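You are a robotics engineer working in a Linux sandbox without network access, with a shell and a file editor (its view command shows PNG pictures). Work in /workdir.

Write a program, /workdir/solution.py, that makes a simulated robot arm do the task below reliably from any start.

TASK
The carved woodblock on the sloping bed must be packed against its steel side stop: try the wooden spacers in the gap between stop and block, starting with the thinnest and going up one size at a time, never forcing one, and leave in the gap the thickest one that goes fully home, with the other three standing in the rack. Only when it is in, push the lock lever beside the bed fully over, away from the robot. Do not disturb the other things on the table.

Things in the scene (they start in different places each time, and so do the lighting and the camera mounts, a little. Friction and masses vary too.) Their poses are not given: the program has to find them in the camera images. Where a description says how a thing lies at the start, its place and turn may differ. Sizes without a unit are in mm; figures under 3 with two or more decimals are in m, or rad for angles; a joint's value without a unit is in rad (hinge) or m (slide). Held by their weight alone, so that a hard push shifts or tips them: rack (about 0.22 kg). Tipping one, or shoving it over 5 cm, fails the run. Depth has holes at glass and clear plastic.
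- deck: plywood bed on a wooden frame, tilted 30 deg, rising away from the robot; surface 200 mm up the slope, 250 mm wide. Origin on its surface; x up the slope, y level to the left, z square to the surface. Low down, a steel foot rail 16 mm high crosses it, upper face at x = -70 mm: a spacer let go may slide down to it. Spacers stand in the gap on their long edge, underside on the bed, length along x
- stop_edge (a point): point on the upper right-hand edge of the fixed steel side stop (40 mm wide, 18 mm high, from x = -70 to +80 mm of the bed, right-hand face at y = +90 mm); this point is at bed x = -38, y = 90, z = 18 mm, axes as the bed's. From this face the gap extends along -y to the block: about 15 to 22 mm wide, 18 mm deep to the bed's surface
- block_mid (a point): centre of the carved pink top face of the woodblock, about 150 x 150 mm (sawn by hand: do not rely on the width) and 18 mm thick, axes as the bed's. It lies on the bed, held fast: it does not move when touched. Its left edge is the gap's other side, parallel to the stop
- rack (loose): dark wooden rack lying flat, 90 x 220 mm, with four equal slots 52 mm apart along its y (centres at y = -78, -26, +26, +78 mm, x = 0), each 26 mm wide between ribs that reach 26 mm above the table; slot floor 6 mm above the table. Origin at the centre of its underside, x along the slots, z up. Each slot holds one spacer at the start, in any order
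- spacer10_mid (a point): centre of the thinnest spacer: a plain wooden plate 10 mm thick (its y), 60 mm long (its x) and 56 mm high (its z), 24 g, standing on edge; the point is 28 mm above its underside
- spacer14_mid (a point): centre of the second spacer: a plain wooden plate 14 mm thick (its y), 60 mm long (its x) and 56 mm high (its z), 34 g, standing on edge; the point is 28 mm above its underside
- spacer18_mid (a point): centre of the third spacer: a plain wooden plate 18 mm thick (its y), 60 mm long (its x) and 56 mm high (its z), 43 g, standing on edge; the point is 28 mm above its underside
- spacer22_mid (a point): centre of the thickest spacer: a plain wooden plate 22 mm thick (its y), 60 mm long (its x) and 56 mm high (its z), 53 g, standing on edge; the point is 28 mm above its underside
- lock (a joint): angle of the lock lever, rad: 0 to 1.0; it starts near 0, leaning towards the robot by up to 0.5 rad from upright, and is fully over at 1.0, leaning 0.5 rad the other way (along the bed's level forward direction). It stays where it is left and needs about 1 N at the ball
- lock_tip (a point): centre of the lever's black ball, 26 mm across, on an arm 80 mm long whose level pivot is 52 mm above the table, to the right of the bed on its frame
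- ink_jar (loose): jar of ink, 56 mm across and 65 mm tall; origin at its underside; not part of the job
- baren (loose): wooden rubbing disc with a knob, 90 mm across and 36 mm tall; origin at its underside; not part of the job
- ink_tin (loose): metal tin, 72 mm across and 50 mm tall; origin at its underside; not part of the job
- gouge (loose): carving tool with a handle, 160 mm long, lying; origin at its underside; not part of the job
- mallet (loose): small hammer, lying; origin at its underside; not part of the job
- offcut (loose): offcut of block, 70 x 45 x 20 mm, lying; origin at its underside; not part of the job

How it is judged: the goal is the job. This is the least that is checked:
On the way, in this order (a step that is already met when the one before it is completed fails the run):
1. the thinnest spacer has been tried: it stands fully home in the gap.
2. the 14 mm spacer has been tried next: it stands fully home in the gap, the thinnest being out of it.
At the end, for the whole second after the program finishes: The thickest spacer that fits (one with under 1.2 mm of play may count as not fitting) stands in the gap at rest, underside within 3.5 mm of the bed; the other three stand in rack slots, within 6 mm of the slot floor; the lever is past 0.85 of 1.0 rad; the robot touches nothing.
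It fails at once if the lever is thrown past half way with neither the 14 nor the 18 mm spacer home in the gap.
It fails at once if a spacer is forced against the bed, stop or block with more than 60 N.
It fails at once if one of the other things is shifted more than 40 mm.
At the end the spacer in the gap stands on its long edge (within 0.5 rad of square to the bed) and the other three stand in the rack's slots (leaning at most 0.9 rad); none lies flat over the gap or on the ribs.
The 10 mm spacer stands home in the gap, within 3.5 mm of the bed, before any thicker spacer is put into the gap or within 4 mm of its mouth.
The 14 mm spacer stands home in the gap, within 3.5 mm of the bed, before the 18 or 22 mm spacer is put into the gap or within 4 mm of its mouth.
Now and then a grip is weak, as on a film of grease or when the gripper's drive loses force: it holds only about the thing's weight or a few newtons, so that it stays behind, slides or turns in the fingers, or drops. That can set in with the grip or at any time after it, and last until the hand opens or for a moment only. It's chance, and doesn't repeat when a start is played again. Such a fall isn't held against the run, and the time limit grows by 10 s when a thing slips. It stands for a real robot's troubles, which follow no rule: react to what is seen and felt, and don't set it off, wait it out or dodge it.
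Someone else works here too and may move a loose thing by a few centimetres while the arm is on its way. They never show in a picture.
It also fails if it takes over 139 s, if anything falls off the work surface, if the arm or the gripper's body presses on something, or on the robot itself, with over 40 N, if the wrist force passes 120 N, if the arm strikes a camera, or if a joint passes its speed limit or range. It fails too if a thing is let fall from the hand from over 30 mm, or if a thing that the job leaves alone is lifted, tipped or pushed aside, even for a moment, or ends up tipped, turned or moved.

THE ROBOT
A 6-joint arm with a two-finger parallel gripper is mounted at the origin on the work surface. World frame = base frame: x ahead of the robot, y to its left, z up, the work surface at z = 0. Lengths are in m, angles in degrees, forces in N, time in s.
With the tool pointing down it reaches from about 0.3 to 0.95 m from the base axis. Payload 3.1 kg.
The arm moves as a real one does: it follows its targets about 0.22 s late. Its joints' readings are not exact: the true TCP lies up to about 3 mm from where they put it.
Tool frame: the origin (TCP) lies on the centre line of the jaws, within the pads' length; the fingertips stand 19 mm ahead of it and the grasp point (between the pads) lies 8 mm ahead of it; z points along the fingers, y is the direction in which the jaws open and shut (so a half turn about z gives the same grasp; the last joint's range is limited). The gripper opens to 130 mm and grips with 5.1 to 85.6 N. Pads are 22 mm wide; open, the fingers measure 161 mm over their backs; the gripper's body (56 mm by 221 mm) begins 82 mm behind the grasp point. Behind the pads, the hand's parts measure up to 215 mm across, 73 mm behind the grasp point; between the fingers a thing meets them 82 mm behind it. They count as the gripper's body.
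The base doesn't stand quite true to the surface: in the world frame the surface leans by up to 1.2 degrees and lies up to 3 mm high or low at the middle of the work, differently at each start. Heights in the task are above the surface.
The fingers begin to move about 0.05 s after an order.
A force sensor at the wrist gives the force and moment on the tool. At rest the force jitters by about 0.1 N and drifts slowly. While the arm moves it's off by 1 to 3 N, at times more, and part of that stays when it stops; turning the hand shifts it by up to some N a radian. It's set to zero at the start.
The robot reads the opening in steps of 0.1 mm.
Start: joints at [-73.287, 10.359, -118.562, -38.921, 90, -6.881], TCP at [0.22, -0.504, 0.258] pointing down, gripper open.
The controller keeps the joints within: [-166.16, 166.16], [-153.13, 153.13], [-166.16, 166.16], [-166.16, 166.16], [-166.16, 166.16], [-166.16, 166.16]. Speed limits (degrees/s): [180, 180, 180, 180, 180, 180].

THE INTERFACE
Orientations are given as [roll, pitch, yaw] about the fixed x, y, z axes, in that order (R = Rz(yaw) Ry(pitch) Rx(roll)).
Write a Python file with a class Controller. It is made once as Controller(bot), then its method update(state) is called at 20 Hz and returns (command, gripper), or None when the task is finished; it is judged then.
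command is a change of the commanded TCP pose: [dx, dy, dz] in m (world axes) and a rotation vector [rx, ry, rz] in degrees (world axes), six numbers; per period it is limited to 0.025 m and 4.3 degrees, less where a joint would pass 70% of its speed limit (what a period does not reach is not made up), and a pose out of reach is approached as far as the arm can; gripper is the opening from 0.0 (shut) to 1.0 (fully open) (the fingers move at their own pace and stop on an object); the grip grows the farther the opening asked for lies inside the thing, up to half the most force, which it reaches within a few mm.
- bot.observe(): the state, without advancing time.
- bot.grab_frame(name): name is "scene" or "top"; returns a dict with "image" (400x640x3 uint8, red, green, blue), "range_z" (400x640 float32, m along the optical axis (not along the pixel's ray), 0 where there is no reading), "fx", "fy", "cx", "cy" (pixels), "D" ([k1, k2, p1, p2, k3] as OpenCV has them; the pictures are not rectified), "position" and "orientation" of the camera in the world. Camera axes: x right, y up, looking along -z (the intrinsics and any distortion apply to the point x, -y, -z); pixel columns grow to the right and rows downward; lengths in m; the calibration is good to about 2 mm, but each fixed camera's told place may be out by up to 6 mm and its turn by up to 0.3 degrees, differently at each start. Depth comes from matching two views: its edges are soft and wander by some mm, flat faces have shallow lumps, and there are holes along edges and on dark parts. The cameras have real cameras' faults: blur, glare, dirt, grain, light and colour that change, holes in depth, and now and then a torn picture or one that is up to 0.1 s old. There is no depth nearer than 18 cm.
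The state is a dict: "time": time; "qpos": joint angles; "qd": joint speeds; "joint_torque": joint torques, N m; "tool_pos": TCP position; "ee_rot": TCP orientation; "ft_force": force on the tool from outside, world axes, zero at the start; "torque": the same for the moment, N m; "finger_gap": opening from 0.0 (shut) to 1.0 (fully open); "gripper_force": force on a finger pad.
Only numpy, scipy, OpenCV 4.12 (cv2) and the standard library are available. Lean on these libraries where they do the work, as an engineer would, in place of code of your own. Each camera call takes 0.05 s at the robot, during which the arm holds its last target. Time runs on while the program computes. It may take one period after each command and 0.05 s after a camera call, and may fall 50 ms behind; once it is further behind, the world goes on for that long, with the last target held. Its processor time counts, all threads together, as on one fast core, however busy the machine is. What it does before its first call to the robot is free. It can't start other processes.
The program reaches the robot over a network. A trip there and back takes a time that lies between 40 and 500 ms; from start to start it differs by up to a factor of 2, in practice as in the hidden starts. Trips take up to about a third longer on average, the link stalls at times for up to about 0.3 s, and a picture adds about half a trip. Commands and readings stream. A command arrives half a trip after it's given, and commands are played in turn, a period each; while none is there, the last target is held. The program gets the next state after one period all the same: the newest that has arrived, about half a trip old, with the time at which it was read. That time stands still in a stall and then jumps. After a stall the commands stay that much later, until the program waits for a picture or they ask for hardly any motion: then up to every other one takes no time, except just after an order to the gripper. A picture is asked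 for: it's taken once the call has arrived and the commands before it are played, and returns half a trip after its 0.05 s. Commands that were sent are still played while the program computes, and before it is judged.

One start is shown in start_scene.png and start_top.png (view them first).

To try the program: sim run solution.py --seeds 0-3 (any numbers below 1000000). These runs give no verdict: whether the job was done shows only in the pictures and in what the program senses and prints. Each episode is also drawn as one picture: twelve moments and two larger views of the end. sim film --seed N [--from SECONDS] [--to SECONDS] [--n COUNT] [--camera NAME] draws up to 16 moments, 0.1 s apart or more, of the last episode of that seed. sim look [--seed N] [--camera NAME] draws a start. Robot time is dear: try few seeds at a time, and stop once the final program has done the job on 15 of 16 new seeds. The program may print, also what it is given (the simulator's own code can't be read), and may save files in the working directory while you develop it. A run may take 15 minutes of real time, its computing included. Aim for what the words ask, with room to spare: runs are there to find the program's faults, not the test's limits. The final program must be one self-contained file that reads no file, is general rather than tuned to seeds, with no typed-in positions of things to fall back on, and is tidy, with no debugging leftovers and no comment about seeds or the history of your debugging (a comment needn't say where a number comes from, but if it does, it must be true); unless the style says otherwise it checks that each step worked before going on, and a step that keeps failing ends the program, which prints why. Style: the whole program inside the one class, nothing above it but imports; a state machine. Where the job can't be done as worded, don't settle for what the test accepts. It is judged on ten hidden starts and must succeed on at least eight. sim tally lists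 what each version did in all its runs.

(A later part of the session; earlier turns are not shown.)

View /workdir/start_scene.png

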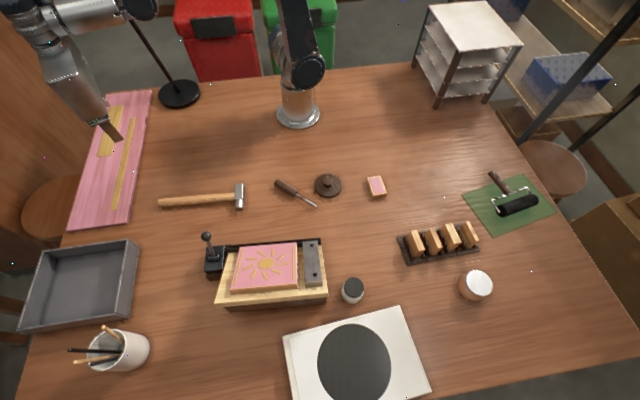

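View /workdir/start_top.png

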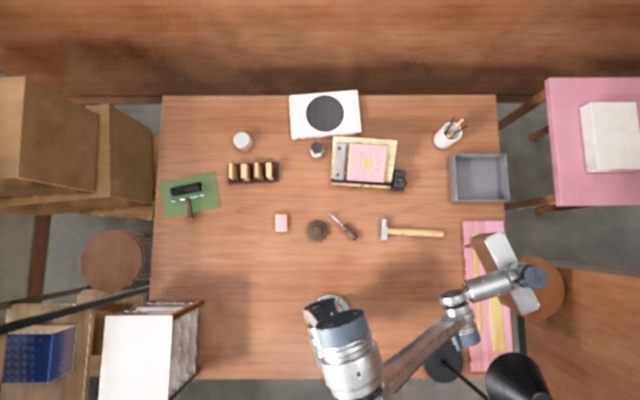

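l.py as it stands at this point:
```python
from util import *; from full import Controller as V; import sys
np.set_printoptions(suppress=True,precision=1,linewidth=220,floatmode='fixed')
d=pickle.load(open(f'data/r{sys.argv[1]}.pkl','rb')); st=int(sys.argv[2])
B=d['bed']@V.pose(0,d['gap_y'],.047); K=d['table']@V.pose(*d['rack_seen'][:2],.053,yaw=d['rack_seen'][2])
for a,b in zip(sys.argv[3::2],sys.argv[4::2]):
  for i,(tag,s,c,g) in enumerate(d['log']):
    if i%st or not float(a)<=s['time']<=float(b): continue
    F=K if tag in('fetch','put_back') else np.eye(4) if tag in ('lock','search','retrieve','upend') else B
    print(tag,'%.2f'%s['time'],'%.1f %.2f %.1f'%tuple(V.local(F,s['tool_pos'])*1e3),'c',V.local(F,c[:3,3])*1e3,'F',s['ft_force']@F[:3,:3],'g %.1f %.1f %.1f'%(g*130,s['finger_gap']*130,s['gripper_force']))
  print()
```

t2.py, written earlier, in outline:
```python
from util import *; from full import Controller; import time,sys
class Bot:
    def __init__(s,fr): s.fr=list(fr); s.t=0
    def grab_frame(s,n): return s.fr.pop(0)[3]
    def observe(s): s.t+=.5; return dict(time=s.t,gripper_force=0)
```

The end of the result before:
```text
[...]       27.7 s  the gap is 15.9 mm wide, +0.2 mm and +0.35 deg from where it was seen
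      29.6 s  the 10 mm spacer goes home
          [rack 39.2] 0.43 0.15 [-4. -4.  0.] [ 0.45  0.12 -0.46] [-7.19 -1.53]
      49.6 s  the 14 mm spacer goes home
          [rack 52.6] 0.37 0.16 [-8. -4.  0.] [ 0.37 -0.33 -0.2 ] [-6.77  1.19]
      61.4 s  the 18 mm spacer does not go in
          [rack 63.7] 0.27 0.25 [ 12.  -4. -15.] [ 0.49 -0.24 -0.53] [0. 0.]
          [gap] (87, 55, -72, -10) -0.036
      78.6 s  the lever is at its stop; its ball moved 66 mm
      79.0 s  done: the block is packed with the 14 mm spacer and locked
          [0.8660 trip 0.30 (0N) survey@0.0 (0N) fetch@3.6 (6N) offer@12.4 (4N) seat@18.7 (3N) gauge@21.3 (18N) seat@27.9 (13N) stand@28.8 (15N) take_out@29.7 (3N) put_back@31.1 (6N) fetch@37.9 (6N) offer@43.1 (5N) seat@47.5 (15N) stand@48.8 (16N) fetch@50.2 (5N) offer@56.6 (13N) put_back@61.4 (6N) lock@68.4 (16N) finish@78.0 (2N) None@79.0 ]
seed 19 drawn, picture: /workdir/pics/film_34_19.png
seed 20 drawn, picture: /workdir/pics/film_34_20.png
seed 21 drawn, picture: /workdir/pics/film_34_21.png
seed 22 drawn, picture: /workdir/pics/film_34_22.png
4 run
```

```bash
cd /workdir; python3 l.py 8501 5 15.5 21 46 53.3 | cut -c1-95; sim look --seed 21; python3 - <<'E'
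from t2 import *
C=Controller(None); C.gap_y=.081
for az in (-10,-28):
 for yaw in (-12,12):
  C.bed=C.bed_frame(np.eye(4),.545*np.cos(np.radians(az)),.545*np.sin(np.radians(az)),.085,yaw); print(az,yaw,*[C.arm_at(p)[0][2:4] for p in (C.over_gap(),C.at_gap(0,.03),C.at_gap(0,0))])
o=[]
for t in ('8726','8660','8569'):
  d=pickle.load(open(f'data/r{t}.pkl','rb')); F=[f for f in d['frames'] if f[0] in('fetch','put_back')][-3:]
  o.append(np.hstack([cv2.resize(cv2.getRectSubPix(f[3]['image'],(130,90),tuple(proj(f[3],[*d['rack_seen'][:2],.05]))),None,fx=4,fy=4,interpolation=cv2.INTER_CUBIC) for f in F]))
save('a.png',np.vstack(o))
E
```

View /workdir/a.png

View /workdir/pics/film_34_21.png

```text
offer 15.55 -26.3 -3.66 23.9 c [-26.0  -4.0  21.9] F [-5.8 -4.1 -0.4] g 9.7 9.9 8.0
offer 15.80 -26.1 -3.88 22.9 c [-26.0  -4.0  21.1] F [-5.6 -4.2 -0.3] g 9.7 9.9 8.0
offer 16.04 -26.1 -3.94 22.1 c [-26.0  -4.0  20.2] F [-5.7 -4.1 -0.4] g 9.7 9.9 8.0
offer 16.30 -26.1 -3.96 21.2 c [-26.0  -4.0  19.3] F [-5.6 -4.1 -0.3] g 9.7 9.9 8.0
offer 16.55 -26.1 -3.97 20.3 c [-26.0  -4.0  18.5] F [-5.4 -4.4 -0.4] g 9.7 9.9 8.0
offer 16.80 -26.1 -3.97 19.4 c [-26.0  -4.0  17.6] F [-5.5 -4.1 -0.3] g 9.7 9.9 8.0
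offer 17.05 -26.1 -3.97 18.6 c [-26.0  -4.0  16.7] F [-5.6 -4.2 -0.2] g 9.7 9.9 8.0
offer 17.30 -26.1 -3.97 17.7 c [-26.0  -4.0  15.9] F [-5.7 -4.2 -0.2] g 9.7 9.9 8.0
offer 17.55 -26.1 -3.97 16.8 c [-26.0  -4.0  15.5] F [-5.5 -4.2 -0.3] g 9.7 9.9 8.0
offer 17.80 -26.1 -3.97 16.0 c [-26.0  -4.0  15.5] F [-5.7 -4.0 -0.3] g 9.7 9.9 8.0
seat 18.05 -26.1 -3.97 15.6 c [-26.0  -4.0  14.8] F [-5.8 -4.2 -0.3] g 9.7 9.9 8.0
seat 18.30 -26.1 -3.97 15.5 c [-32.1  -4.0   8.5] F [-5.6 -4.2 -0.3] g 9.7 9.9 8.0
seat 18.55 -26.1 -3.99 14.4 c [-36.0  -4.0   6.2] F [-5.3 -4.0  0.0] g 9.7 9.9 8.0
seat 18.80 -30.6 -3.96 8.8 c [-36.0  -4.0   5.3] F [-6.1 -4.5 -0.8] g 9.7 9.9 8.0
seat 19.05 -35.2 -3.83 6.3 c [-36.0  -4.0   4.4] F [-5.5 -4.1 -0.5] g 9.7 9.9 8.0
seat 19.30 -36.0 -3.90 5.5 c [-36.0  -4.0   3.5] F [-5.4 -4.1 -0.6] g 9.7 9.9 8.0
seat 19.55 -36.7 -3.77 4.7 c [-36.0  -4.0   2.7] F [-5.5 -4.2 -0.4] g 9.7 9.9 8.0
seat 19.80 -36.4 -4.16 3.8 c [-36.0  -4.0   1.8] F [-5.4 -4.1 -0.4] g 9.7 9.9 8.0
seat 20.05 -36.2 -4.19 2.9 c [-36.0  -4.0   0.9] F [-5.6 -4.1 -0.4] g 9.7 9.9 8.0
seat 20.30 -36.1 -4.02 1.9 c [-36.0  -4.0   0.1] F [-5.7 -3.9 -0.2] g 9.7 9.9 8.0
seat 20.55 -36.1 -3.94 1.0 c [-36.0  -4.0  -0.8] F [-5.7 -4.0 -0.4] g 9.7 9.9 8.0
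seat 20.80 -36.1 -3.94 0.2 c [-36.0  -4.0  -1.7] F [-5.6 -4.2 -0.6] g 9.7 9.9 8.0

offer 46.17 -24.9 -0.75 26.7 c [-26.0  -0.0  26.5] F [-5.8 -4.2 -0.6] g 13.7 13.9 9.3
offer 46.42 -25.4 -0.34 26.5 c [-26.0  -0.0  26.5] F [-5.7 -4.0 -0.4] g 13.7 13.9 9.3
offer 46.67 -25.9 -0.06 26.5 c [-26.0  -0.0  26.5] F [-5.8 -4.3 -0.3] g 13.7 13.9 9.3
offer 46.92 -26.0 0.01 26.5 c [-26.0   0.0  26.5] F [-5.8 -4.3 -0.4] g 13.7 13.9 9.3
offer 47.17 -26.0 0.03 26.5 c [-26.0   0.0  24.5] F [-5.8 -4.3 -0.3] g 13.7 13.9 9.3
offer 47.42 -26.1 0.04 26.5 c [-26.0   0.0  23.7] F [-5.7 -4.3 -0.2] g 13.7 13.9 9.3
offer 47.67 -26.9 0.51 25.0 c [-26.0  -0.0  22.8] F [-5.7 -4.0  0.1] g 13.7 13.9 9.3
offer 47.93 -26.3 0.15 23.7 c [-26.0  -0.0  21.9] F [-5.5 -4.5 -0.3] g 13.7 13.9 9.3
offer 48.17 -26.1 0.03 22.8 c [-26.0  -0.0  21.1] F [-5.7 -4.3 -0.6] g 13.7 13.9 9.3
offer 48.42 -26.1 0.00 21.9 c [-26.0  -0.0  20.2] F [-6.0 -4.5 -0.3] g 13.7 13.9 9.3
offer 48.67 -26.1 -0.00 21.1 c [-26.0  -0.0  19.3] F [-5.8 -4.4 -0.4] g 13.7 13.9 9.3
offer 48.92 -26.1 -0.01 20.2 c [-26.0  -0.0  18.5] F [-5.9 -4.3 -0.2] g 13.7 13.9 9.3
offer 49.17 -26.1 -0.00 19.3 c [-26.0  -0.0  17.6] F [-5.8 -4.2 -0.5] g 13.7 13.9 9.3
offer 49.42 -26.1 -0.00 18.5 c [-26.0  -0.0  16.7] F [-5.6 -4.2 -0.5] g 13.7 13.9 9.3
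offer 49.67 -26.1 -0.00 17.6 c [-26.0  -0.0  15.9] F [-5.5 -4.3 -0.6] g 13.7 13.9 9.3
offer 49.92 -26.1 -0.00 16.7 c [-26.0  -0.0  15.5] F [-5.6 -4.2 -0.6] g 13.7 13.9 9.3
offer 50.17 -26.1 -0.00 15.9 c [-26.0  -0.0  15.5] F [-5.7 -4.1 -0.6] g 13.7 13.9 9.3
seat 50.42 -26.1 -0.00 15.6 c [-26.0  -0.0  14.8] F [-5.7 -4.1 -0.7] g 13.7 13.9 9.3
seat 50.67 -26.1 -0.00 15.5 c [-32.1  -0.0   8.5] F [-5.6 -4.0 -0.6] g 13.7 13.9 9.3
seat 50.92 -26.3 -0.02 13.8 c [-36.0   0.0   6.2] F [-5.9 -4.0 -0.3] g 13.7 13.9 9.3
seat 51.17 -31.6 0.08 8.1 c [-36.0   0.0   5.3] F [-5.4 -3.6 -0.6] g 13.7 13.9 9.3
seat 51.42 -35.4 0.10 6.1 c [-36.0   0.0   4.4] F [-5.5 -4.4 -0.2] g 13.7 13.9 9.3
seat 51.67 -36.1 0.07 5.4 c [-36.0   0.0   3.5] F [-5.8 -4.3 -0.4] g 13.7 13.9 9.3
seat 51.92 -36.7 0.20 4.7 c [-36.0   0.0   2.7] F [-5.7 -4.5 -0.6] g 13.7 13.9 9.3
seat 52.17 -36.4 -0.26 3.7 c [-36.0   0.0   1.8] F [-5.8 -4.3 -0.4] g 13.7 13.9 9.3
seat 52.42 -36.1 -0.21 2.7 c [-36.0   0.0   0.9] F [-5.7 -4.3 -0.4] g 13.7 13.9 9.3
seat 52.67 -36.1 -0.02 1.8 c [-36.0   0.0   0.1] F [-5.6 -4.3 -0.2] g 13.7 13.9 9.3
seat 52.92 -36.0 0.02 0.9 c [-36.0   0.0  -0.8] F [-5.6 -4.3 -0.5] g 13.7 13.9 9.3
seat 53.17 -36.0 0.01 0.1 c [-36.0   0.0  -1.7] F [-5.8 -4.0  0.7] g 13.7 13.9 9.2

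picture: /workdir/pics/look_1.png
-10 -12 [-155.94 -134.51] [-156.28 -144.78] [-153.3  -146.68]
-10 12 [-162.29 -137.33] [-163.2  -150.98] [-160.05 -153.25]
-28 -12 [-161.4  -139.72] [-162.03 -152.4 ] [-158.75 -153.97]
-28 12 [-160.41 -114.44] [-162.41 -129.39] [-160.92 -136.97]
```

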